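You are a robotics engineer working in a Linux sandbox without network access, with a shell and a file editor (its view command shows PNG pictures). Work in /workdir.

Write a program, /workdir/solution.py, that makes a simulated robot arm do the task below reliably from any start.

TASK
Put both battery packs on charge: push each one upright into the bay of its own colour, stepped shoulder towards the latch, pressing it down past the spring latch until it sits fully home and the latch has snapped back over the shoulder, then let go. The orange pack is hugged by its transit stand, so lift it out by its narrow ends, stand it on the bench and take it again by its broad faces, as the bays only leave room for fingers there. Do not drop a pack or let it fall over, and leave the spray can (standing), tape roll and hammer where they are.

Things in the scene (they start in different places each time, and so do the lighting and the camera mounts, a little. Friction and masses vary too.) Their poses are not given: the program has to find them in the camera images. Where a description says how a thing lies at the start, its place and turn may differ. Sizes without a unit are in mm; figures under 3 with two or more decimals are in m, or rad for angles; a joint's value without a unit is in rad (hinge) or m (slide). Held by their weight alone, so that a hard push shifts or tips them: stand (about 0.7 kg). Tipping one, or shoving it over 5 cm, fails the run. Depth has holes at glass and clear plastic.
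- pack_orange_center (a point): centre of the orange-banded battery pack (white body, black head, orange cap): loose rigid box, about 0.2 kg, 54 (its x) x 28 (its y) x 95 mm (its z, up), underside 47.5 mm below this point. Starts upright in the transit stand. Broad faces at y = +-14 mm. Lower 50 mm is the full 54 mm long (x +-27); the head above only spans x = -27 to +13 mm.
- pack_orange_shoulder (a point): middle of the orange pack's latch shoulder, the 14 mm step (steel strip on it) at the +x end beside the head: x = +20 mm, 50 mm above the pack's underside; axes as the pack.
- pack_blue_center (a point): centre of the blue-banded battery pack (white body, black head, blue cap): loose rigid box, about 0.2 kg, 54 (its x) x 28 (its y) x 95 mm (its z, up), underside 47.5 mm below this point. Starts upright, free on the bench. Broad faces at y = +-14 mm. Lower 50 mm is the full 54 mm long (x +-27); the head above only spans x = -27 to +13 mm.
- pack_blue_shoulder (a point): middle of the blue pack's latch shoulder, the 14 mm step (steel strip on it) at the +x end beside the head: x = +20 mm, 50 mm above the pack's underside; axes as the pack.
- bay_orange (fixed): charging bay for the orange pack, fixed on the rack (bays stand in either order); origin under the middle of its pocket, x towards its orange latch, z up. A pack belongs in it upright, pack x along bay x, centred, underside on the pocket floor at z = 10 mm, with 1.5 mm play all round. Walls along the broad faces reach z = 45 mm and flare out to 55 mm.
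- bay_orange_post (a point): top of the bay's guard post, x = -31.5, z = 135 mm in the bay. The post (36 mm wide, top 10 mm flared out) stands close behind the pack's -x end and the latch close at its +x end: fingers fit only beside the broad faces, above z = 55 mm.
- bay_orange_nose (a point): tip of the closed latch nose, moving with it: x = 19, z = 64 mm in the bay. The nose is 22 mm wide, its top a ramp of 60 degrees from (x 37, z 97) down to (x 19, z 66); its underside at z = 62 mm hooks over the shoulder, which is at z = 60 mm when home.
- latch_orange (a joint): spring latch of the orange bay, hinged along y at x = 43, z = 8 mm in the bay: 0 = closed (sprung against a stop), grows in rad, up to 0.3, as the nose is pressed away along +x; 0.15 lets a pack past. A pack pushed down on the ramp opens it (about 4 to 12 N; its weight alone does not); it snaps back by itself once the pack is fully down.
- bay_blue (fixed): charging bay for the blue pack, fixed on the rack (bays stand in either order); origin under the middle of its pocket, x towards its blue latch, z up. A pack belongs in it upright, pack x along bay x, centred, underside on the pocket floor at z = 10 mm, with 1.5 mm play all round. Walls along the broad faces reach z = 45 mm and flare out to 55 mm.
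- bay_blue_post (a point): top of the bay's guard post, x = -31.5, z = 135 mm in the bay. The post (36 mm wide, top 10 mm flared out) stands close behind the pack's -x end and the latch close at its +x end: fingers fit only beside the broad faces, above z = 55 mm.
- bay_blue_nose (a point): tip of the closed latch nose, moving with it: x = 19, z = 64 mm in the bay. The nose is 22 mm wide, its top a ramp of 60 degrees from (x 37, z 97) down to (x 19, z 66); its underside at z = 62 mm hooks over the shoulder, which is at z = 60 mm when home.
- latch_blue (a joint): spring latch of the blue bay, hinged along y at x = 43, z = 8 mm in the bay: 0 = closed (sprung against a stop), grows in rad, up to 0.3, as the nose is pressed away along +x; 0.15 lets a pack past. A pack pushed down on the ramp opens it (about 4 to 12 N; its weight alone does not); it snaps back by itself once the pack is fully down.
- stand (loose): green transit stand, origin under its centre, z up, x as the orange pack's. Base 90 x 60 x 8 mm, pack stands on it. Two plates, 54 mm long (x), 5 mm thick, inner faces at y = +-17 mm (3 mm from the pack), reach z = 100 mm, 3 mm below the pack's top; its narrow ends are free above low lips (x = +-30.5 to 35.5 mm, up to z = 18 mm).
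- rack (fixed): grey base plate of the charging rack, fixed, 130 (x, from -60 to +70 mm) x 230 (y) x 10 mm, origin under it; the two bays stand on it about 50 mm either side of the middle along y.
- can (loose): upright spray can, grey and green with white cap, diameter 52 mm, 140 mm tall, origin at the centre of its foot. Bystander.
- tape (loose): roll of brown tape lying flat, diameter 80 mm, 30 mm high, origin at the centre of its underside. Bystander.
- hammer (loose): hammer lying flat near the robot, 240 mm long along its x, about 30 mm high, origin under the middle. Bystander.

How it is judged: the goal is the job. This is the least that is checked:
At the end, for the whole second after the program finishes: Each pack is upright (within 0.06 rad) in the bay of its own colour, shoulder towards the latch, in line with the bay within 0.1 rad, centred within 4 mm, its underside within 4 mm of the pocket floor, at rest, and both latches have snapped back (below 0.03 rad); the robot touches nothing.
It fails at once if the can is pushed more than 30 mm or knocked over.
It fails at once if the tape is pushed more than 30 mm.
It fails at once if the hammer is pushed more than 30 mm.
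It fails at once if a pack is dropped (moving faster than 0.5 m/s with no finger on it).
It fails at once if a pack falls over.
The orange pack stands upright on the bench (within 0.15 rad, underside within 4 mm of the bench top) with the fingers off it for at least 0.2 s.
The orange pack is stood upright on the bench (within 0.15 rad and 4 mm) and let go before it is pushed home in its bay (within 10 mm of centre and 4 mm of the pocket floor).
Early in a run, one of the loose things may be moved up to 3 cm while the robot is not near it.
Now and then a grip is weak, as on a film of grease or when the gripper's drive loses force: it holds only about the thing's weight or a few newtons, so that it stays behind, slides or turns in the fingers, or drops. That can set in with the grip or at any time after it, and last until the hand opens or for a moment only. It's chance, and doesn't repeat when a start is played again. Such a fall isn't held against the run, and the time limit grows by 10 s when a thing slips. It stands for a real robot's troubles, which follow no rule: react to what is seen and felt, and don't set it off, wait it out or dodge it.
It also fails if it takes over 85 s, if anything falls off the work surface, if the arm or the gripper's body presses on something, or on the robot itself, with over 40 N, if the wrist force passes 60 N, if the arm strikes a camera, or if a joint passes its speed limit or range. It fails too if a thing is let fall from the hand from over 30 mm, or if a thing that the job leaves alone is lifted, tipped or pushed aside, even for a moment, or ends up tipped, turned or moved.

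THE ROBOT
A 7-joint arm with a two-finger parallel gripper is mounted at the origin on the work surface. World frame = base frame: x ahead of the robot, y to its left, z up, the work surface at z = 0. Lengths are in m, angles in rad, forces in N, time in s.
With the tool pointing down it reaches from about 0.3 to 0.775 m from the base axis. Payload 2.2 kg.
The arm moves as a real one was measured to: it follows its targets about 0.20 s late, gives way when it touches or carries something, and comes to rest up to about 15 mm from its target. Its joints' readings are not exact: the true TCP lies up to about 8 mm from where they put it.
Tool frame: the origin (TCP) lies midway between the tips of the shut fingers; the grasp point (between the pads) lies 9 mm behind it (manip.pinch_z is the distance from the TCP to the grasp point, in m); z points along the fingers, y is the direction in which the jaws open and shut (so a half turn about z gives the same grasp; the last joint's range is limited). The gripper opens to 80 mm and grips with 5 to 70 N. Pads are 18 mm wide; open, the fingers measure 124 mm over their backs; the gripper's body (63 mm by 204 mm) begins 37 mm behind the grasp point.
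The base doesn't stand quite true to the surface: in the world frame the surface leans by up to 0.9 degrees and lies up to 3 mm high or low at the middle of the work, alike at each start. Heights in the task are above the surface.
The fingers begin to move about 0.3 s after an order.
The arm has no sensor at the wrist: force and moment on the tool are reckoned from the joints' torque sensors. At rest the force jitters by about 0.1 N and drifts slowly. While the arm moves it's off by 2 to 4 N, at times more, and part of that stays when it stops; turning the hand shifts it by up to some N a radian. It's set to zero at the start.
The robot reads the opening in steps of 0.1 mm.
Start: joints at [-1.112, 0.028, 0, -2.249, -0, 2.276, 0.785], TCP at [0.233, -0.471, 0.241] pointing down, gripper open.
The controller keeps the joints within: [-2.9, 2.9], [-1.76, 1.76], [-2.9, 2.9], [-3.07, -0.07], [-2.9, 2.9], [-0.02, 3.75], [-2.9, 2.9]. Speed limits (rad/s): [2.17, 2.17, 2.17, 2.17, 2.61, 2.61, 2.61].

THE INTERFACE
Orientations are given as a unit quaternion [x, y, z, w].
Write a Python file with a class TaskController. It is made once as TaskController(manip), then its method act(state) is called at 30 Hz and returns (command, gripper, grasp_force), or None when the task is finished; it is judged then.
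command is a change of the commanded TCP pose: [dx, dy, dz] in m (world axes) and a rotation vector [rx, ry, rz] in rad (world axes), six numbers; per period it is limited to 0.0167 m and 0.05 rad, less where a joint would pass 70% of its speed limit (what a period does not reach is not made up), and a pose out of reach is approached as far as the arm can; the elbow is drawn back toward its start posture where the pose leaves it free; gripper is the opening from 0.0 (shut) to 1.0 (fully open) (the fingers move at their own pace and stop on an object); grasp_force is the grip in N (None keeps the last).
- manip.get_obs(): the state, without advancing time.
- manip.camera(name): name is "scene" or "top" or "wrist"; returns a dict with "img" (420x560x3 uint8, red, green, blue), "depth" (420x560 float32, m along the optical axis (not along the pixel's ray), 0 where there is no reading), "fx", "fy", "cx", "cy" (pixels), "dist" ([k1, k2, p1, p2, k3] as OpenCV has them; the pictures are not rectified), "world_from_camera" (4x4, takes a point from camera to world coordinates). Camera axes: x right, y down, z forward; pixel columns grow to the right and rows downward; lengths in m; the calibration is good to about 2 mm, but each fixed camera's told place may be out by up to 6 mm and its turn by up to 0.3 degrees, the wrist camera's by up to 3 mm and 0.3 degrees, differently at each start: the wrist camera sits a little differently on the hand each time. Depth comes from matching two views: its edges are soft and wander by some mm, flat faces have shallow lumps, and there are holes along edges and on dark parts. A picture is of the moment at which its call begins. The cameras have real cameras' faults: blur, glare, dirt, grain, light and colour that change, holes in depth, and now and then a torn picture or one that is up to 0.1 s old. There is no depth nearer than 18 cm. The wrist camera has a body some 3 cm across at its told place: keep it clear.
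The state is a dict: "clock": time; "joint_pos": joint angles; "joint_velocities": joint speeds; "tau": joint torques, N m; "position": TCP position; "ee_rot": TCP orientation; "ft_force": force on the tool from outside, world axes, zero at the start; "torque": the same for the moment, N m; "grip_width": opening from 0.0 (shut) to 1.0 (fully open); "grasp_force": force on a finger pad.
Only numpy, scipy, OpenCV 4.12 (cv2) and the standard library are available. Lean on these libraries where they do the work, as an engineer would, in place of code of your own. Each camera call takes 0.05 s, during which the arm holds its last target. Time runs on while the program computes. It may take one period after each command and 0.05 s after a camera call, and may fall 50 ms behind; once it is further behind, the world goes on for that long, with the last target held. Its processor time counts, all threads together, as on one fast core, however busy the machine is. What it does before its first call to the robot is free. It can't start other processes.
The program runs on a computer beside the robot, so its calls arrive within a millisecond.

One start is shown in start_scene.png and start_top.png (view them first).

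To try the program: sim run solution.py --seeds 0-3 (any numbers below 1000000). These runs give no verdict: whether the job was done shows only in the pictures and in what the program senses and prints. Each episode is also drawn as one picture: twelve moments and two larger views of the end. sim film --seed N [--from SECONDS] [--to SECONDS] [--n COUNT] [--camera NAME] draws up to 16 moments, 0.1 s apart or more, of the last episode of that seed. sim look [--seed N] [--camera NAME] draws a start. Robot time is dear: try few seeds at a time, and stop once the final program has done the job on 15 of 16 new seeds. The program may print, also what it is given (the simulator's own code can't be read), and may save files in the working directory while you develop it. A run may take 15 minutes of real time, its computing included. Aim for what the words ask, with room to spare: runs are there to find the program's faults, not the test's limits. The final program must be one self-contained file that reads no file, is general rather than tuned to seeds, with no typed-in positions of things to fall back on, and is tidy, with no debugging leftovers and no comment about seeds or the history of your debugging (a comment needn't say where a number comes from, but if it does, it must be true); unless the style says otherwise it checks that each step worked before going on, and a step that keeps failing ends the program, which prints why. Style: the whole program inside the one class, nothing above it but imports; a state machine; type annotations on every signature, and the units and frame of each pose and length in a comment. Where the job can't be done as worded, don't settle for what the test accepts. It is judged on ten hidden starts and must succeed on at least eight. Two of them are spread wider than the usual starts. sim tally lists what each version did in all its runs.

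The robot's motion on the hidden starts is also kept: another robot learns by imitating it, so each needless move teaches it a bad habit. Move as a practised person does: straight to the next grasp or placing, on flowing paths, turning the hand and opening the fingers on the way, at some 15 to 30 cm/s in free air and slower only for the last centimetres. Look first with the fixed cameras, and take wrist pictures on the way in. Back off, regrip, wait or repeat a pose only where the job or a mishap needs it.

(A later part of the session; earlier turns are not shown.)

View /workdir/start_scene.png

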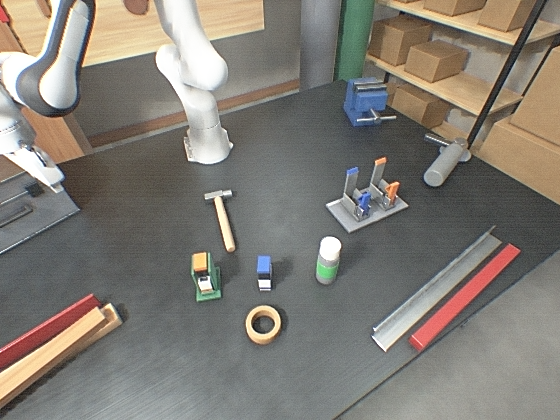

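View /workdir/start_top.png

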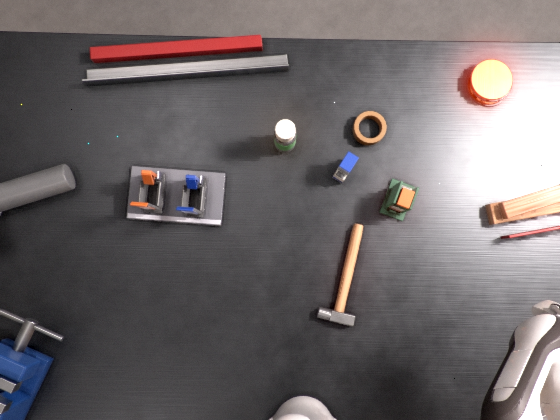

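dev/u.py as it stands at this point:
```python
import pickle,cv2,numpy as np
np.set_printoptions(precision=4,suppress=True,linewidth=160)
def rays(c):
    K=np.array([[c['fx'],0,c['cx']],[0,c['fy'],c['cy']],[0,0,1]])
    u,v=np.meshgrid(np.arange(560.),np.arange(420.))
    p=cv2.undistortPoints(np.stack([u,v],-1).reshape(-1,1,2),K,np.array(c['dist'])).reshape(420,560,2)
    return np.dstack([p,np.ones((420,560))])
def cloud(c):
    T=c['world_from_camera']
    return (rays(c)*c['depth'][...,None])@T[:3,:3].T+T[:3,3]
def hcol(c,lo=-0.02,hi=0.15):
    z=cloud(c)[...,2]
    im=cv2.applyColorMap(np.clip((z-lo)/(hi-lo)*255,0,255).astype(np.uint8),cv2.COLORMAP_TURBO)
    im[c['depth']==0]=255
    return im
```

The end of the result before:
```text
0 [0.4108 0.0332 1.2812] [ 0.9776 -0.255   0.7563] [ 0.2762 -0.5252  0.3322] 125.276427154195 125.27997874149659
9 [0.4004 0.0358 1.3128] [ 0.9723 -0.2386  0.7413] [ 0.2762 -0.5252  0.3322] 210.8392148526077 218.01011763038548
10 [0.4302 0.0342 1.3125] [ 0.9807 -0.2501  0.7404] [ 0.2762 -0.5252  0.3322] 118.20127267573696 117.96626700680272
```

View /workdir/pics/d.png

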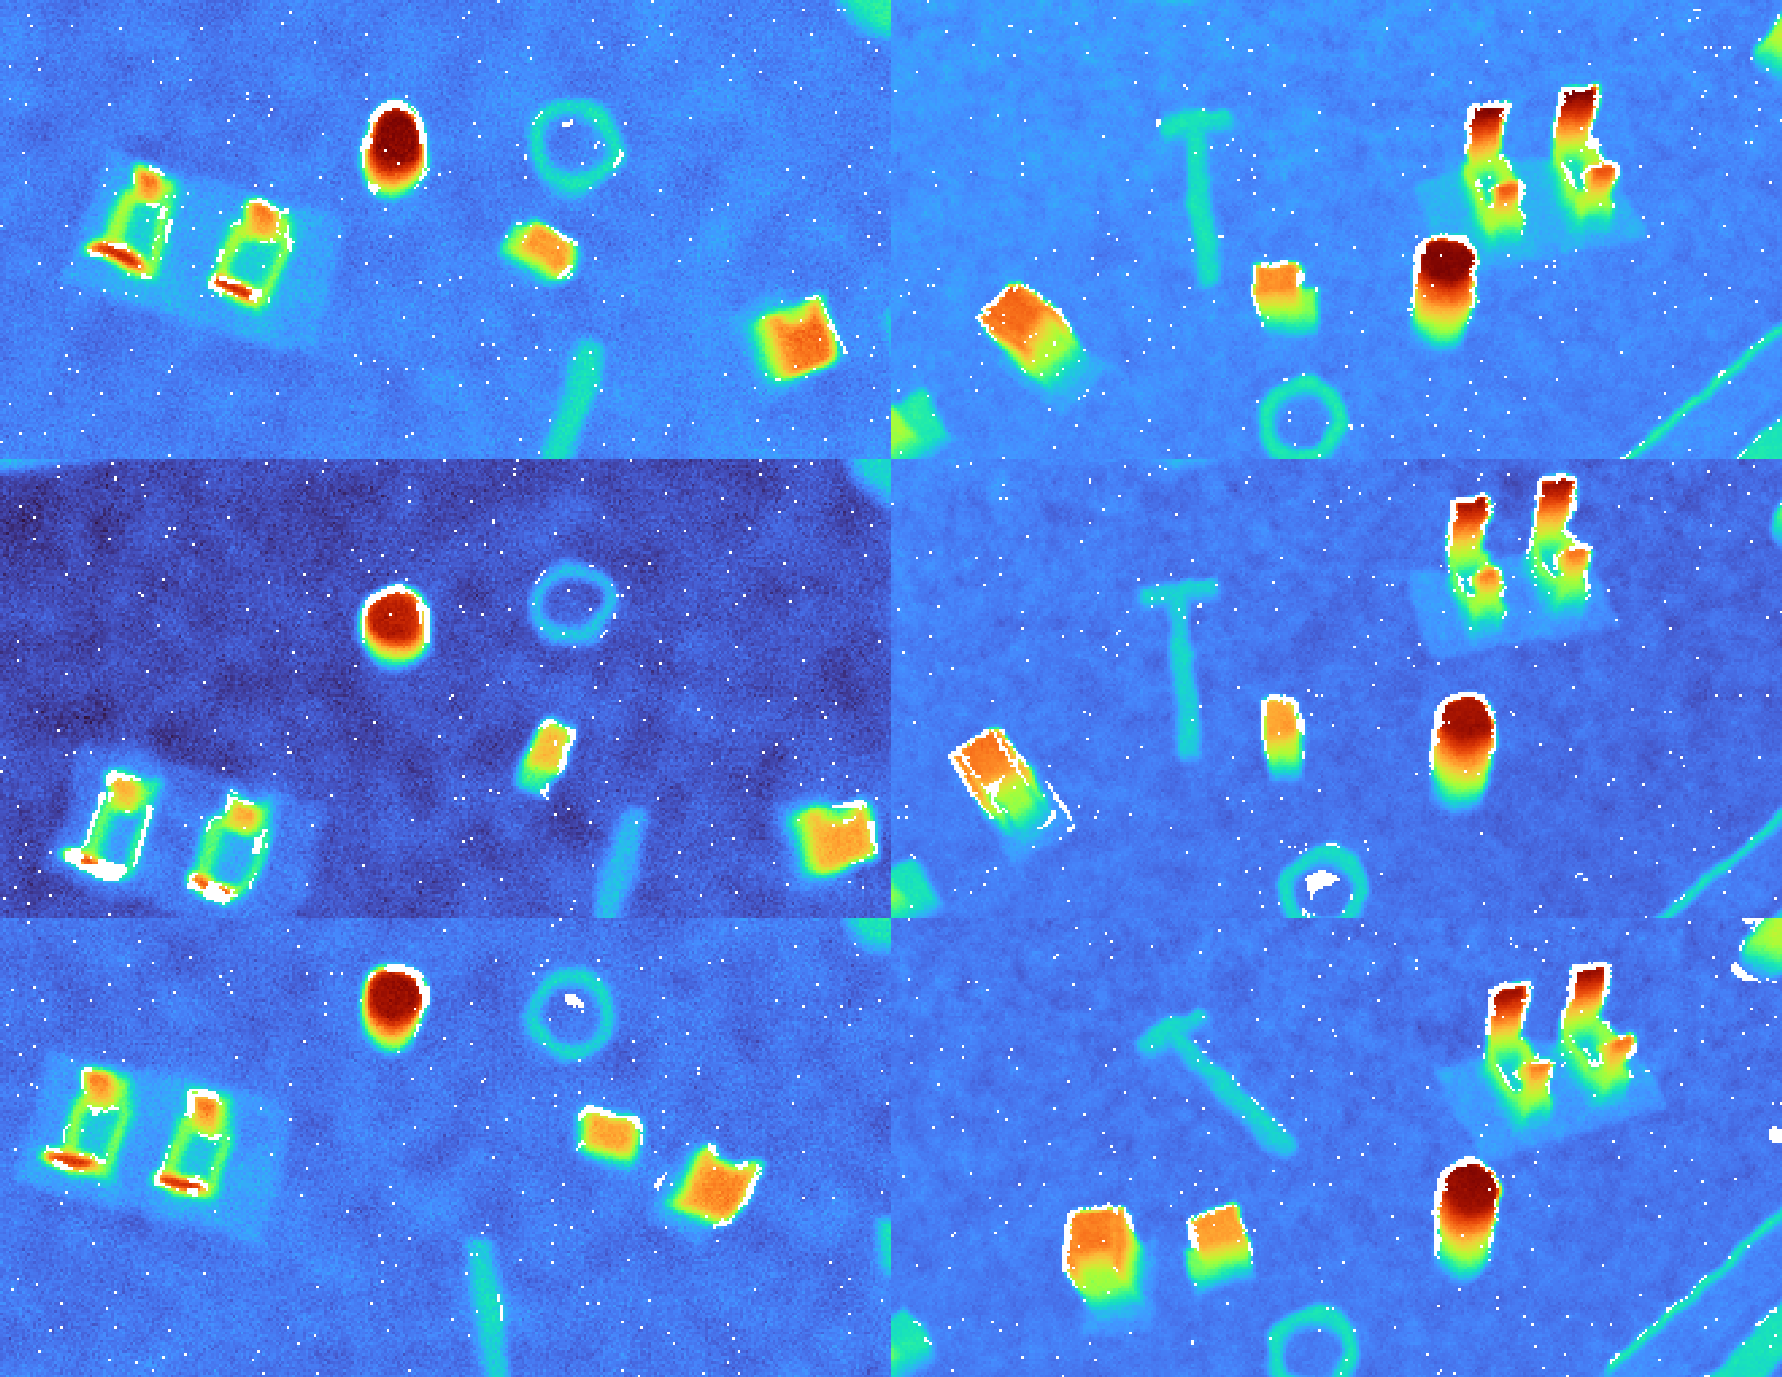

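```bash
cd /workdir; cat > dev/pos.py <<'E'
from u import *
d=pickle.load(open('data/g0.pkl','rb')); P=cloud(d['top'][0])
for n,(u,v) in dict(orange=(449,206),blue=(351,173),lo=(246,160),po=(237,189),lb=(206,147),pb=(193,176),can=(296,131)).items(): print(n,P[v,u])
E
python3 dev/pos.py
```

```text
orange [ 0.5037 -0.3369  0.1113]
blue [ 0.5809 -0.1212  0.1013]
lo [0.6112 0.1155 0.1064]
po [0.4108 0.0332 1.2812]
lb [0.6403 0.2048 0.1108]
pb [0.5772 0.2363 0.095 ]
can [0.668  0.0034 0.1442]
```

```bash
cd /workdir; cat > dev/sysid.py <<'E'
import numpy as np, pickle
from scipy.spatial.transform import Rotation as R
def down(y): return R.from_euler('z',y)*R.from_euler('x',np.pi)
class TaskController:
    def __init__(s, manip):
        s.m=manip; s.g=None; s.log=[]; s.pics=[]; s.grip=1.0
    def move(s,p,yaw,T,hold=1.2,pic=True):
        p=np.array(p);p0=s.p.copy();y0=s.y;n=int(T*30)
        for i in range(1,n+1):
            t=i/n;a=10*t**3-15*t**4+6*t**5
            q=p0+(p-p0)*a;y=y0+(yaw-y0)*a
            c=np.r_[q-s.p,0,0,y-s.y];s.p=q;s.y=y
            yield c
        for i in range(int(hold*30)): yield np.zeros(6)
        if pic:
            st=s.m.get_obs()
            s.pics.append((st,{k:s.m.camera(k) for k in('wrist','scene','top')}))
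    def run(s):
        s.p=s.st['position'].copy(); x=R.from_quat(s.st['ee_rot']).as_matrix()[:,0]; s.y=np.arctan2(x[1],x[0])
        yield from s.move([.5,-.337,.24],-1.15,1.5)
        yield from s.move([.5,-.337,.15],-1.15,1.0)
        yield from s.move([.58,-.12,.22],1.1,2.5)
        yield from s.move([.58,-.12,.14],1.1,1.0)
        yield from s.move([.58,-.12,.26],1.1,1.0,pic=False)
        yield from s.move([.575,.125,.26],-.35,1.8)
        yield from s.move([.575,.125,.19],-.35,1.0)
        for d in ([.002,0,0],[.004,0,0],[.006,0,0],[.006,.003,0],[.006,.006,0],[.006,.006,.003],[.006,.006,.006],[0,0,0]):
            yield from s.move(np.array([.575,.125,.19])+d,-.35,.1,.8,False)
        yield from s.move([.575,.125,.26],-.35-1.6,2)
        s.grip=0
        yield from s.move([.575,.125,.26],-.35,2)
        s.grip=.5
        yield from s.move([.575,.125,.26],-.35+np.pi,3.6)
        pickle.dump((s.log,s.pics),open('/workdir/data/sysid.pkl','wb'))
    def act(s, st):
        s.st=st
        if s.g is None: s.g=s.run()
        c=next(s.g,None)
        if c is None: return None
        s.log.append(dict(st,p=s.p.copy(),y=s.y,g=s.grip))
        return c,s.grip,40
E
sim run dev/sysid.py --seeds 0
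cat > dev/show3.py <<'E'
from u import *
from scipy.spatial.transform import Rotation as R
log,pics=pickle.load(open('data/sysid.pkl','rb'))
ims=[p[1]['wrist']['img'][:,:,::-1] for p in pics]
cv2.imwrite('pics/w.png',np.vstack([np.hstack(ims[r*3:r*3+3]) for r in range(3)]))
ims=[hcol(p[1]['wrist']) for p in pics]
cv2.imwrite('pics/wd.png',np.vstack([np.hstack(ims[r*3:r*3+3]) for r in range(3)]))
for l in log[::6]:
    Rm=R.from_quat(l['ee_rot']); e=(Rm*(R.from_euler('z',l['y'])*R.from_euler('x',np.pi)).inv()).as_rotvec()
    print('%.2f'%l['clock'],(l['p']*1e3).round(1),((l['position']-l['p'])*1e3).round(1),e.round(3),l['ft_force'].round(1),l['g'],round(l['grip_width'],2))
for st,c in pics:
    T=np.eye(4);T[:3,:3]=R.from_quat(st['ee_rot']).as_matrix();T[:3,3]=st['position']
    print((np.linalg.inv(T)@c['wrist']['world_from_camera'])[:3].ravel())
E
python3 dev/show3.py
```

View /workdir/pics/w.png

View /workdir/pics/wd.png

```text
seed 0: ran (39.25 s)
  peaks (forces smoothed over 0.04 s; joint_speed as a share of its limit): {'wrist_N': 1.26, 'joint_speed': 0.7}
seed 0 drawn, picture: /workdir/pics/film_13_0.png
1 run
0.00 [ 232.5 -470.6  240.3] [-0. -0.  0.] [0.002 0.001 0.   ] [0. 0. 0.] 1.0 1.0
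0.20 [ 240.3 -466.7  240.3] [-7.9 -3.9  0. ] [0.002 0.001 0.001] [-0.2 -0.  -0.1] 1.0 1.0
0.40 [ 272.2 -450.7  240.3] [-34.8 -17.4   0. ] [0.002 0.001 0.012] [-1.8 -1.8  0.5] 1.0 1.0
0.60 [ 327.8 -423.   240.2] [-62.2 -29.7  -0.2] [0.003 0.    0.02 ] [-2.  -1.5 -1.7] 1.0 1.0
0.80 [ 393.9 -390.   240.1] [-74.  -31.1  -0.3] [ 0.003 -0.003  0.026] [-1.7  1.1 -0.9] 1.0 1.0
1.00 [ 452.4 -360.8  240.1] [-65.9 -23.9   1. ] [-0.    -0.015  0.026] [ 0.2  0.7 -1.1] 1.0 1.0
1.20 [ 488.7 -342.6  240. ] [-44.1 -10.4   1.1] [-0.    -0.02   0.024] [ 0.7  1.4 -0.9] 1.0 1.0
1.40 [ 499.8 -337.1  240. ] [-17.4   2.4  -0.3] [ 0.003 -0.019  0.018] [-0.3  1.7 -1. ] 1.0 1.0
1.60 [ 500. -337.  240.] [-2.9  6.7 -2.1] [ 0.007 -0.018  0.014] [-0.4  1.5 -0.5] 1.0 1.0
1.80 [ 500. -337.  240.] [-2.   3.8 -2.6] [ 0.008 -0.016  0.01 ] [ 0.3  1.5 -1.1] 1.0 1.0
2.00 [ 500. -337.  240.] [-2.5  2.5 -2.3] [ 0.006 -0.015  0.008] [ 0.9  1.9 -1.4] 1.0 1.0
2.20 [ 500. -337.  240.] [-2.3  2.6 -2.4] [ 0.004 -0.013  0.009] [ 0.8  2.1 -1.8] 1.0 1.0
2.40 [ 500. -337.  240.] [-2.4  2.4 -2.5] [ 0.002 -0.012  0.009] [ 0.6  2.2 -2. ] 1.0 1.0
2.60 [ 500. -337.  240.] [-2.5  2.1 -2.6] [-0.    -0.011  0.009] [ 0.8  2.1 -2. ] 1.0 1.0
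2.95 [ 500.  -337.   238.3] [-2.6  1.9 -0.9] [-0.002 -0.009  0.009] [ 1.  2. -2.] 1.0 1.0
3.15 [ 500.  -337.   221.1] [-2.8  1.7 15.4] [-0.002 -0.007  0.008] [ 1.3  1.5 -1.8] 1.0 1.0
3.35 [ 500.  -337.   189.4] [-3.5  2.2 36.2] [0.005 0.004 0.008] [-0.   0.6  0.5] 1.0 1.0
3.55 [ 500. -337.  161.] [-2.3  1.8 35.6] [0.011 0.006 0.008] [-1.9  1.9 -0.1] 1.0 1.0
3.75 [ 500.  -337.   150.2] [-2.3  2.  13.6] [0.017 0.009 0.007] [-1.1  1.1 -2.6] 1.0 1.0
3.95 [ 500. -337.  150.] [-1.8  1.7 -1.6] [0.018 0.01  0.007] [-1.3  0.2 -0.8] 1.0 1.0
4.15 [ 500. -337.  150.] [-1.4  1.5 -2.4] [0.016 0.01  0.007] [-1.4  0.8 -0.1] 1.0 1.0
4.35 [ 500. -337.  150.] [-1.4  1.3 -2.4] [0.014 0.01  0.007] [-1.3  0.7 -0.4] 1.0 1.0
4.55 [ 500. -337.  150.] [-1.5  1.1 -2.5] [0.013 0.011 0.008] [-1.3  0.8 -0.3] 1.0 1.0
4.75 [ 500. -337.  150.] [-1.6  1.  -2.5] [0.011 0.012 0.008] [-1.4  0.7 -0.3] 1.0 1.0
4.95 [ 500. -337.  150.] [-1.7  0.9 -2.5] [0.01  0.013 0.008] [-1.4  0.9 -0.6] 1.0 1.0
5.30 [ 500.1 -336.7  150.1] [-1.9  0.5 -2.7] [0.009 0.014 0.005] [-1.5  0.7 -0.5] 1.0 1.0
5.50 [ 501.5 -332.8  151.3] [-3.1 -3.1 -4. ] [ 0.008  0.014 -0.034] [-1.6  0.4 -0.7] 1.0 1.0
5.70 [ 505.5 -322.1  154.8] [ -4.9 -10.7  -7.4] [ 0.007  0.015 -0.122] [-1.9 -0.8 -1.4] 1.0 1.0
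5.90 [ 512.3 -303.5  160.8] [ -5.9 -20.8 -12.5] [ 0.008  0.013 -0.218] [-2.2 -1.  -1.1] 1.0 1.0
6.10 [ 521.8 -277.9  169.1] [ -4.2 -29.3 -15.7] [ 0.012  0.003 -0.306] [-3.3  1.4 -2.5] 1.0 1.0
6.30 [ 533.  -247.4  178.9] [ -3.3 -34.6 -17.6] [ 0.013 -0.006 -0.369] [-5.1 -0.1 -1.5] 1.0 1.0
6.50 [ 545.  -215.   189.4] [ -3.3 -35.7 -18.1] [ 0.015 -0.009 -0.414] [-8.1 -2.1 -0.3] 1.0 1.0
6.70 [ 556.4 -183.9  199.4] [ -2.9 -33.2 -16.8] [ 0.017 -0.009 -0.437] [-7.8 -1.6 -1.4] 1.0 1.0
6.90 [ 566.2 -157.3  208. ] [ -2.5 -27.3 -15. ] [ 0.017 -0.009 -0.413] [-10.3  -4.4   1. ] 1.0 1.0
7.10 [ 573.6 -137.5  214.4] [ -2.7 -19.2 -13.2] [ 0.017 -0.009 -0.344] [-11.3  -6.3  -0.7] 1.0 1.0
7.30 [ 578.  -125.4  218.2] [ -2.5 -10.5 -11.1] [ 0.016 -0.009 -0.256] [-9.3 -9.7 -2. ] 1.0 1.0
7.50 [ 579.8 -120.6  219.8] [-0.5 -3.1 -8.6] [ 0.014 -0.01  -0.17 ] [ -8.5 -10.4  -1.4] 1.0 1.0
7.70 [ 580. -120.  220.] [ 1.4  2.2 -7.1] [ 0.013 -0.01  -0.111] [-7.9 -9.6 -2. ] 1.0 1.0
7.90 [ 580. -120.  220.] [ 1.7  2.  -7.2] [ 0.009 -0.009 -0.094] [-7.6 -9.4 -1.7] 1.0 1.0
8.10 [ 580. -120.  220.] [ 1.6  0.7 -7.6] [ 0.004 -0.008 -0.089] [-7.3 -8.9 -1.5] 1.0 1.0
8.30 [ 580. -120.  220.] [ 1.6  0.2 -7.8] [-0.    -0.007 -0.087] [-7.7 -9.1 -1.2] 1.0 1.0
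8.50 [ 580. -120.  220.] [ 1.6 -0.3 -7.8] [-0.005 -0.006 -0.086] [-7.7 -9.1 -0.9] 1.0 1.0
8.70 [ 580. -120.  220.] [ 1.5 -0.9 -7.8] [-0.009 -0.006 -0.084] [-7.9 -9.1 -0.9] 1.0 1.0
8.90 [ 580. -120.  220.] [ 1.4 -1.2 -7.8] [-0.011 -0.005 -0.084] [-7.9 -9.  -1. ] 1.0 1.0
9.25 [ 580.  -120.   213.1] [ 1.4 -1.2 -0.8] [-0.012 -0.005 -0.083] [-8.1 -9.2 -0.8] 1.0 1.0
9.45 [ 580.  -120.   189.9] [ 1.1 -1.6 21.4] [-0.013 -0.003 -0.084] [-8.  -9.3 -0.1] 1.0 1.0
9.65 [ 580.  -120.   160.9] [-1.3 -0.8 35.8] [-0.011  0.008 -0.083] [ -9.2 -11.4   1. ] 1.0 1.0
9.85 [ 580.  -120.   142.8] [-2.4  0.1 24. ] [-0.005  0.012 -0.083] [ -8.6 -11.    1.1] 1.0 1.0
10.05 [ 580. -120.  140.] [-2.4  0.2  3.6] [-0.001  0.016 -0.084] [-10.7 -10.9   0.3] 1.0 1.0
10.25 [ 580. -120.  140.] [-2.1 -0.1 -1.9] [-0.002  0.016 -0.084] [ -9.7 -10.6   1.4] 1.0 1.0
10.45 [ 580. -120.  140.] [-1.8 -0.2 -2. ] [-0.005  0.015 -0.083] [ -9.6 -10.5   1.1] 1.0 1.0
10.65 [ 580. -120.  140.] [-1.8 -0.4 -2.1] [-0.007  0.015 -0.083] [ -9.5 -10.5   1.3] 1.0 1.0
10.85 [ 580. -120.  140.] [-1.8 -0.4 -2.2] [-0.008  0.015 -0.083] [ -9.6 -10.4   1.4] 1.0 1.0
11.05 [ 580. -120.  140.] [-1.8 -0.5 -2.3] [-0.008  0.015 -0.083] [ -9.5 -10.4   1.3] 1.0 1.0
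11.25 [ 580. -120.  140.] [-1.8 -0.5 -2.5] [-0.008  0.015 -0.083] [ -9.7 -10.5   1.2] 1.0 1.0
11.60 [ 580.  -120.   150.4] [ -1.8  -0.4 -12.9] [-0.008  0.015 -0.083] [ -9.8 -10.4   1.1] 1.0 1.0
11.80 [ 580.  -120.   185.2] [ -0.2  -0.8 -43.6] [-0.008  0.008 -0.083] [ -9.  -10.2  -1.4] 1.0 1.0
12.00 [ 580.  -120.   228.6] [  3.3  -2.  -59.7] [-0.011 -0.001 -0.084] [ -8.5 -11.   -3.3] 1.0 1.0
12.20 [ 580.  -120.   255.7] [  4.8  -2.6 -40.1] [-0.014 -0.005 -0.084] [-9.3 -9.9 -1.6] 1.0 1.0
12.40 [ 580. -120.  260.] [ 3.1 -2.  -9.5] [-0.016 -0.011 -0.085] [-11.3  -9.5  -0. ] 1.0 1.0
12.60 [ 580. -120.  260.] [ 1.5 -1.5 -2.5] [-0.017 -0.01  -0.084] [-9.1 -9.3 -1.5] 1.0 1.0
12.80 [ 580. -120.  260.] [ 1.1 -1.7 -2.7] [-0.017 -0.008 -0.084] [-8.9 -9.2 -1.1] 1.0 1.0
13.00 [ 580. -120.  260.] [ 1.  -1.7 -2.7] [-0.017 -0.007 -0.084] [-8.9 -9.3 -1. ] 1.0 1.0
13.20 [ 580. -120.  260.] [ 1.  -1.7 -2.7] [-0.017 -0.007 -0.084] [-8.8 -9.3 -1. ] 1.0 1.0
13.40 [ 580. -120.  260.] [ 1.  -1.7 -2.8] [-0.017 -0.007 -0.084] [-9.  -9.4 -1. ] 1.0 1.0
13.60 [ 580. -120.  260.] [ 1.  -1.7 -2.8] [-0.017 -0.007 -0.084] [-9.  -9.4 -0.9] 1.0 1.0
13.80 [ 579.9 -115.6  260. ] [ 1.1 -6.  -2.8] [-0.017 -0.007 -0.059] [-8.9 -9.5 -0.9] 1.0 1.0
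14.00 [579.5 -97.  260. ] [  2.  -21.7  -2.8] [-0.013 -0.007  0.043] [-9.7 -9.6 -0.2] 1.0 1.0
14.20 [578.8 -61.7 260. ] [  5.3 -41.5  -3.1] [-0.01  -0.006  0.158] [-10.6 -10.7  -0.4] 1.0 1.0
14.40 [577.8 -14.5 260. ] [  8.9 -54.4  -5.3] [-0.009 -0.001  0.246] [ -9.6 -11.   -0.2] 1.0 1.0
14.60 [576.8  36.  260. ] [  9.9 -56.6  -5.9] [-0.007  0.002  0.288] [-9.9 -7.8 -1.7] 1.0 1.0
14.80 [575.9  80.1 260. ] [  8.8 -50.4  -5. ] [-0.004  0.001  0.272] [-8.8 -4.9 -0.6] 1.0 1.0
15.00 [575.3 110.1 260. ] [  5.4 -35.7  -4.9] [-0.002  0.     0.192] [-8.9 -2.1 -1.2] 1.0 1.0
15.20 [575.  123.3 260. ] [  0.9 -17.9  -4.8] [-0.002 -0.     0.083] [-7.8 -2.3  0.6] 1.0 1.0
15.40 [575. 125. 260.] [-1.7 -6.2 -4.8] [-0.002 -0.    -0.001] [-7.  -2.1 -1.2] 1.0 1.0
15.60 [575. 125. 260.] [-1.9 -4.9 -4.8] [-0.002 -0.    -0.028] [-6.9 -2.6 -1.3] 1.0 1.0
15.80 [575. 125. 260.] [-1.6 -6.1 -4.8] [-0.002 -0.    -0.034] [-6.2 -1.4 -1.5] 1.0 1.0
16.00 [575. 125. 260.] [-1.6 -6.4 -4.8] [-0.003 -0.001 -0.034] [-6.4 -1.1 -1.4] 1.0 1.0
16.20 [575. 125. 260.] [-1.6 -6.3 -4.8] [-0.004 -0.001 -0.034] [-6.5 -1.1 -1.5] 1.0 1.0
16.40 [575. 125. 260.] [-1.5 -6.4 -4.8] [-0.005 -0.001 -0.034] [-6.7 -1.1 -1.4] 1.0 1.0
16.60 [575. 125. 260.] [-1.5 -6.5 -4.8] [-0.005 -0.001 -0.034] [-6.5 -1.  -1.4] 1.0 1.0
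16.95 [575.  125.  253.9] [-1.5 -6.5  1.2] [-0.006 -0.001 -0.034] [-6.5 -1.  -1.6] 1.0 1.0
17.15 [575.  125.  233.6] [-1.6 -6.7 20.2] [-0.007  0.001 -0.034] [-6.7 -0.9 -0.5] 1.0 1.0
17.35 [575.  125.  208.3] [-1.7 -6.5 31.2] [-0.008  0.008 -0.034] [-6.3 -1.7 -0.1] 1.0 1.0
17.55 [575.  125.  192.5] [-1.8 -6.3 20.2] [-0.007  0.013 -0.034] [-7.4 -2.8 -2.4] 1.0 1.0
17.75 [575. 125. 190.] [-1.7 -6.3  2.7] [-0.006  0.017 -0.034] [-8.5 -0.5 -2.3] 1.0 1.0
17.95 [575. 125. 190.] [-1.1 -6.2 -1.5] [-0.007  0.017 -0.034] [-8.   0.  -1.2] 1.0 1.0
18.15 [575. 125. 190.] [-0.8 -6.1 -1.4] [-0.007  0.015 -0.034] [-7.7 -0.  -1.3] 1.0 1.0
18.35 [575. 125. 190.] [-0.8 -6.1 -1.4] [-0.007  0.015 -0.034] [-7.8 -0.2 -1.5] 1.0 1.0
18.55 [575. 125. 190.] [-0.8 -6.2 -1.4] [-0.008  0.015 -0.034] [-7.7 -0.2 -1.3] 1.0 1.0
18.75 [575. 125. 190.] [-0.8 -6.3 -1.5] [-0.008  0.015 -0.034] [-7.8 -0.2 -1.4] 1.0 1.0
18.95 [575.4 125.  190. ] [-1.2 -6.3 -1.5] [-0.009  0.015 -0.034] [-7.7 -0.3 -1.4] 1.0 1.0
19.30 [577. 125. 190.] [-2.7 -6.4 -1.5] [-0.009  0.015 -0.034] [-7.8 -0.2 -1.6] 1.0 1.0
19.50 [577. 125. 190.] [-2.5 -6.8 -1.4] [-0.01   0.014 -0.034] [-7.7 -0.3 -1.7] 1.0 1.0
19.70 [577. 125. 190.] [-2.5 -6.8 -1.4] [-0.01   0.014 -0.034] [-7.5 -0.1 -1.6] 1.0 1.0
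19.90 [577. 125. 190.] [-2.5 -6.8 -1.5] [-0.01   0.014 -0.034] [-7.6 -0.1 -1.6] 1.0 1.0
20.10 [579. 125. 190.] [-4.5 -6.9 -1.5] [-0.011  0.014 -0.034] [-7.6 -0.  -1.5] 1.0 1.0
20.30 [579. 125. 190.] [-4.4 -7.2 -1.4] [-0.011  0.014 -0.035] [-7.6 -0.1 -1.6] 1.0 1.0
20.50 [579. 125. 190.] [-4.3 -7.3 -1.4] [-0.011  0.013 -0.035] [-7.3 -0.2 -1.7] 1.0 1.0
20.70 [579. 125. 190.] [-4.3 -7.3 -1.4] [-0.011  0.013 -0.035] [-7.3 -0.2 -1.8] 1.0 1.0
20.90 [579.4 125.  190. ] [-4.7 -7.3 -1.4] [-0.012  0.013 -0.035] [-7.3 -0.2 -1.8] 1.0 1.0
21.10 [581. 125. 190.] [-6.2 -7.4 -1.4] [-0.012  0.013 -0.035] [-7.4 -0.1 -1.8] 1.0 1.0
21.30 [581. 125. 190.] [-5.9 -7.7 -1.1] [-0.012  0.012 -0.036] [-7.5  0.1 -1.6] 1.0 1.0
21.50 [581. 125. 190.] [-5.8 -7.7 -1.1] [-0.012  0.012 -0.036] [-7.5  0.1 -1.5] 1.0 1.0
21.70 [581. 125. 190.] [-5.9 -7.7 -1.1] [-0.012  0.012 -0.035] [-7.5  0.1 -1.7] 1.0 1.0
21.90 [581. 128. 190.] [ -5.8 -10.7  -1.1] [-0.012  0.012 -0.035] [-7.4  0.1 -1.6] 1.0 1.0
22.10 [581. 128. 190.] [-6.  -8.7 -0.8] [-0.012  0.012 -0.033] [-7.5 -0.2 -1.5] 1.0 1.0
22.30 [581. 128. 190.] [-6.1 -7.6 -0.7] [-0.012  0.011 -0.031] [-7.4 -0.3 -1.8] 1.0 1.0
22.50 [581. 128. 190.] [-6.  -7.9 -0.7] [-0.012  0.011 -0.032] [-7.2 -0.1 -1.8] 1.0 1.0
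22.70 [581.  128.6 190. ] [-6.  -8.6 -0.7] [-0.012  0.011 -0.032] [-7.3 -0.1 -1.9] 1.0 1.0
22.90 [581. 131. 190.] [ -6.  -10.2  -0.6] [-0.012  0.011 -0.032] [-7.1 -0.1 -1.7] 1.0 1.0
23.10 [581. 131. 190.] [-6.3 -7.9 -0.3] [-0.012  0.01  -0.031] [-7.  -1.3 -1.2] 1.0 1.0
23.30 [581. 131. 190.] [-6.3 -7.8 -0.3] [-0.012  0.01  -0.031] [-7.1 -1.2 -1.5] 1.0 1.0
23.50 [581. 131. 190.] [-6.2 -8.  -0.3] [-0.012  0.01  -0.032] [-7.1 -1.1 -1.5] 1.0 1.0
23.70 [581. 131. 193.] [-6.2 -8.  -3.3] [-0.012  0.01  -0.032] [-7.1 -1.2 -1.5] 1.0 1.0
23.90 [581. 131. 193.] [-5.1 -7.8 -2.1] [-0.011  0.008 -0.032] [-7.2 -1.1 -2.1] 1.0 1.0
24.10 [581. 131. 193.] [-4.7 -7.7 -1.7] [-0.011  0.007 -0.032] [-7.1 -1.  -2.5] 1.0 1.0
24.30 [581. 131. 193.] [-4.7 -7.7 -1.7] [-0.011  0.007 -0.032] [-7.1 -1.1 -2.5] 1.0 1.0
24.50 [581.  131.  193.6] [-4.7 -7.7 -2.3] [-0.011  0.007 -0.032] [-7.1 -1.1 -2.6] 1.0 1.0
24.70 [581. 131. 196.] [-4.3 -7.6 -4.3] [-0.011  0.006 -0.032] [-7.7 -0.8 -2.6] 1.0 1.0
24.90 [581. 131. 196.] [-3.2 -7.4 -3.2] [-0.01   0.003 -0.032] [-8.  -0.7 -2.5] 1.0 1.0
25.10 [581. 131. 196.] [-3.2 -7.3 -3.2] [-0.01   0.003 -0.032] [-8.  -0.7 -2.5] 1.0 1.0
25.30 [581. 131. 196.] [-3.2 -7.3 -3.2] [-0.01   0.003 -0.032] [-7.9 -0.7 -2.6] 1.0 1.0
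25.50 [575. 125. 190.] [ 2.8 -1.4  2.8] [-0.01   0.003 -0.033] [-8.  -0.5 -2.5] 1.0 1.0
25.70 [575. 125. 190.] [ 1.4 -4.6  0.8] [-0.012  0.008 -0.037] [-7.1 -0.7 -1. ] 1.0 1.0
25.90 [575. 125. 190.] [ 0.6 -5.9 -0.3] [-0.013  0.01  -0.039] [-7.1 -0.  -0.3] 1.0 1.0
26.10 [575. 125. 190.] [ 0.6 -5.9 -0.3] [-0.013  0.01  -0.039] [-7.  -0.2 -0.1] 1.0 1.0
26.30 [575. 125. 190.] [ 0.6 -5.9 -0.3] [-0.013  0.01  -0.039] [-7.1 -0.2 -0.4] 1.0 1.0
26.50 [575.  125.  190.9] [ 0.6 -5.9 -1.2] [-0.013  0.01  -0.018] [-7.2 -0.3 -0.1] 1.0 1.0
26.70 [575. 125. 195.] [ 0.6 -6.1 -5.3] [-0.011  0.011  0.059] [-7.3 -0.2 -0.6] 1.0 1.0
26.90 [575. 125. 203.] [  0.8  -6.9 -13.2] [-0.01   0.012  0.157] [-6.6 -1.1 -1. ] 1.0 1.0
27.10 [575.  125.  214.3] [  1.8  -6.8 -20.2] [-0.009  0.005  0.244] [-3.2  0.3 -2.6] 1.0 1.0
27.30 [575.  125.  227.2] [  2.5  -6.5 -22.8] [-0.009 -0.003  0.296] [-1.   0.5 -3.8] 1.0 1.0
27.50 [575.  125.  239.8] [  2.4  -6.4 -21.8] [-0.01  -0.005  0.298] [ 0.1  1.4 -1. ] 1.0 1.0
27.70 [575.  125.  250.1] [  2.3  -6.4 -18.9] [-0.011 -0.006  0.25 ] [ 1.5 -0.1 -2.2] 1.0 1.0
27.90 [575.  125.  256.8] [  2.1  -6.4 -14.8] [-0.011 -0.006  0.164] [ 2.5 -0.8 -1.6] 1.0 1.0
28.10 [575.  125.  259.6] [  2.1  -8.6 -10.8] [-0.009 -0.006  0.067] [ 4.  -2.4 -0.7] 1.0 1.0
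28.30 [575. 125. 260.] [ 0.3 -8.6 -5.1] [-0.006 -0.005  0.004] [ 4.1 -3.1 -1.5] 1.0 1.0
28.50 [575. 125. 260.] [-0.9 -4.2 -1.5] [-0.006 -0.009 -0.012] [ 5.2 -3.5 -1.2] 1.0 1.0
28.70 [575. 125. 260.] [-0.6 -5.8 -1.6] [-0.007 -0.009 -0.017] [ 5.8 -2.7 -1.1] 1.0 1.0
28.90 [575. 125. 260.] [-0.4 -6.8 -1.8] [-0.007 -0.009 -0.019] [ 5.4 -2.1 -1. ] 1.0 1.0
29.10 [575. 125. 260.] [-0.5 -6.8 -1.8] [-0.007 -0.008 -0.019] [ 5.4 -2.1 -1. ] 1.0 1.0
29.30 [575. 125. 260.] [-0.5 -6.8 -1.8] [-0.007 -0.008 -0.019] [ 5.5 -2.1 -1.1] 1.0 1.0
29.50 [575. 125. 260.] [-0.5 -6.8 -1.8] [-0.007 -0.008 -0.019] [ 5.5 -2.  -1. ] 0 1.0
29.85 [575. 125. 260.] [-0.5 -6.8 -1.8] [-0.007 -0.009 -0.04 ] [ 5.5 -2.  -1.1] 0 1.0
30.05 [575. 125. 260.] [-0.6 -6.2 -1.8] [-0.006 -0.009 -0.129] [ 5.7 -2.6 -1. ] 0 0.92
30.25 [575. 125. 260.] [-0.6 -5.8 -1.8] [-0.006 -0.009 -0.236] [ 5.  -1.7 -0.7] 0 0.68
30.45 [575. 125. 260.] [-1.1 -3.9 -2.4] [-0.004 -0.008 -0.326] [ 5.2 -1.8 -1. ] 0 0.43
30.65 [575. 125. 260.] [-1.9 -1.6 -4.8] [ 0.002 -0.001 -0.381] [ 2.3 -0.9 -0.3] 0 0.18
30.85 [575. 125. 260.] [-2.  -2.  -6.9] [ 0.005  0.004 -0.385] [0.7 0.4 1.4] 0 0.01
31.05 [575. 125. 260.] [-1.3 -2.2 -7.8] [ 0.005  0.006 -0.337] [-2.2 -0.4 -0.1] 0 0.01
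31.25 [575. 125. 260.] [-0.7 -2.1 -8.3] [ 0.004  0.006 -0.251] [-2.9  0.2 -0.7] 0 0.01
31.45 [575. 125. 260.] [-0.4 -2.1 -8.5] [ 0.005  0.006 -0.153] [-5.  -0.4 -0.5] 0 0.01
31.65 [575. 125. 260.] [-0.3 -2.1 -8.5] [ 0.005  0.006 -0.082] [-6.4 -0.7  0.2] 0 0.01
31.85 [575. 125. 260.] [-0.3 -1.9 -8.3] [ 0.005  0.006 -0.06 ] [-6.1 -0.6  0.3] 0 0.01
32.05 [575. 125. 260.] [-0.3 -1.8 -8.3] [ 0.005  0.006 -0.056] [-6.  -0.7  0.2] 0 0.01
32.25 [575. 125. 260.] [-0.3 -1.8 -8.3] [ 0.006  0.006 -0.054] [-6.  -0.8  0.1] 0 0.01
32.45 [575. 125. 260.] [-0.3 -1.9 -8.3] [ 0.006  0.006 -0.052] [-6.  -0.6  0.1] 0 0.01
32.65 [575. 125. 260.] [-0.3 -1.9 -8.3] [ 0.007  0.007 -0.051] [-6.  -0.9  0.2] 0 0.01
32.85 [575. 125. 260.] [-0.3 -1.9 -8.3] [ 0.007  0.007 -0.049] [-6.4 -0.8  0.4] 0.5 0.01
33.20 [575. 125. 260.] [-0.3 -2.  -8.3] [ 0.007  0.007 -0.056] [-6.4 -0.8  0.7] 0.5 0.01
33.40 [575. 125. 260.] [-0.4 -1.8 -8.3] [ 0.006  0.007 -0.089] [-6.1 -0.6  0.7] 0.5 0.08
33.60 [575. 125. 260.] [-0.5 -1.5 -8.3] [ 0.006  0.007 -0.14 ] [-6.5 -1.  -0.1] 0.5 0.32
33.80 [575. 125. 260.] [-0.5 -1.5 -8.2] [ 0.006  0.007 -0.2  ] [-6.8 -0.9 -0. ] 0.5 0.49
34.00 [575. 125. 260.] [-0.5 -1.6 -8.2] [ 0.005  0.007 -0.263] [-7.9 -2.8 -0.2] 0.5 0.5
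34.20 [575. 125. 260.] [-0.5 -1.5 -8.2] [ 0.005  0.008 -0.322] [-8.9 -2.9 -0.3] 0.5 0.5
34.40 [575. 125. 260.] [-0.5 -1.5 -8.1] [ 0.005  0.008 -0.371] [-8.5 -5.4 -1. ] 0.5 0.5
34.60 [575. 125. 260.] [-0.5 -1.5 -8. ] [ 0.006  0.008 -0.407] [-9.7 -6.5  0.6] 0.5 0.5
34.80 [575. 125. 260.] [-0.4 -1.6 -7.9] [ 0.006  0.008 -0.438] [-9.8 -9.3  0.6] 0.5 0.5
35.00 [575. 125. 260.] [-0.4 -1.5 -7.9] [ 0.007  0.009 -0.462] [ -8.7 -10.4  -1.4] 0.5 0.5
35.20 [575. 125. 260.] [-0.4 -1.5 -7.8] [ 0.007  0.009 -0.466] [ -8.5 -12.7  -1.5] 0.5 0.5
35.40 [575. 125. 260.] [-0.4 -1.4 -7.7] [ 0.008  0.009 -0.441] [ -5.9 -15.6  -1.4] 0.5 0.5
35.60 [575. 125. 260.] [-0.4 -1.4 -7.6] [ 0.009  0.009 -0.395] [ -4.8 -16.5  -1.1] 0.5 0.5
35.80 [575. 125. 260.] [-0.4 -1.4 -7.5] [ 0.01   0.009 -0.337] [ -3.8 -16.3  -0.7] 0.5 0.5
36.00 [575. 125. 260.] [-0.4 -1.4 -7.5] [ 0.01   0.008 -0.274] [ -1.6 -15.7   1.3] 0.5 0.5
36.20 [575. 125. 260.] [-0.4 -1.4 -7.5] [ 0.011  0.008 -0.214] [  1.  -15.    0.9] 0.5 0.5
36.40 [575. 125. 260.] [-0.4 -1.4 -7.5] [ 0.011  0.008 -0.163] [  0.8 -14.6  -0.5] 0.5 0.5
36.60 [575. 125. 260.] [-0.4 -1.4 -7.5] [ 0.011  0.007 -0.133] [  0.8 -14.1  -0.3] 0.5 0.5
36.80 [575. 125. 260.] [-0.4 -1.4 -7.5] [ 0.011  0.007 -0.124] [  0.5 -14.1  -0.4] 0.5 0.5
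37.00 [575. 125. 260.] [-0.4 -1.4 -7.5] [ 0.011  0.007 -0.122] [  0.8 -14.   -0.3] 0.5 0.5
37.20 [575. 125. 260.] [-0.4 -1.4 -7.5] [ 0.011  0.007 -0.121] [  0.8 -14.2  -0.3] 0.5 0.5
37.40 [575. 125. 260.] [-0.3 -2.  -7.5] [ 0.011  0.007 -0.121] [  0.9 -14.2  -0.2] 0.5 0.5
37.60 [575. 125. 260.] [-0.2 -2.4 -7.5] [ 0.01   0.007 -0.121] [  1.  -14.3  -0.3] 0.5 0.5
[-0.001  -0.9471 -0.321   0.0682  1.     -0.001  -0.0001 -0.0151 -0.0002 -0.321   0.9471 -0.092 ]
[-0.001  -0.9471 -0.321   0.0682  1.     -0.001  -0.0001 -0.0151 -0.0002 -0.321   0.9471 -0.092 ]
[-0.001  -0.9471 -0.321   0.0682  1.     -0.001  -0.0001 -0.0151 -0.0002 -0.321   0.9471 -0.092 ]
[-0.001  -0.9471 -0.321   0.0682  1.     -0.001  -0.0001 -0.0151 -0.0002 -0.321   0.9471 -0.092 ]
[-0.001  -0.9471 -0.321   0.0682  1.     -0.001  -0.0001 -0.0151 -0.0002 -0.321   0.9471 -0.092 ]
[-0.001  -0.9471 -0.321   0.0682  1.     -0.001  -0.0001 -0.0151 -0.0002 -0.321   0.9471 -0.092 ]
[-0.001  -0.9471 -0.321   0.0682  1.     -0.001  -0.0001 -0.0151 -0.0002 -0.321   0.9471 -0.092 ]
[-0.001  -0.9471 -0.321   0.0682  1.     -0.001  -0.0001 -0.0151 -0.0002 -0.321   0.9471 -0.092 ]
[-0.001  -0.9471 -0.321   0.0682  1.     -0.001  -0.0001 -0.0151 -0.0002 -0.321   0.9471 -0.092 ]
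```

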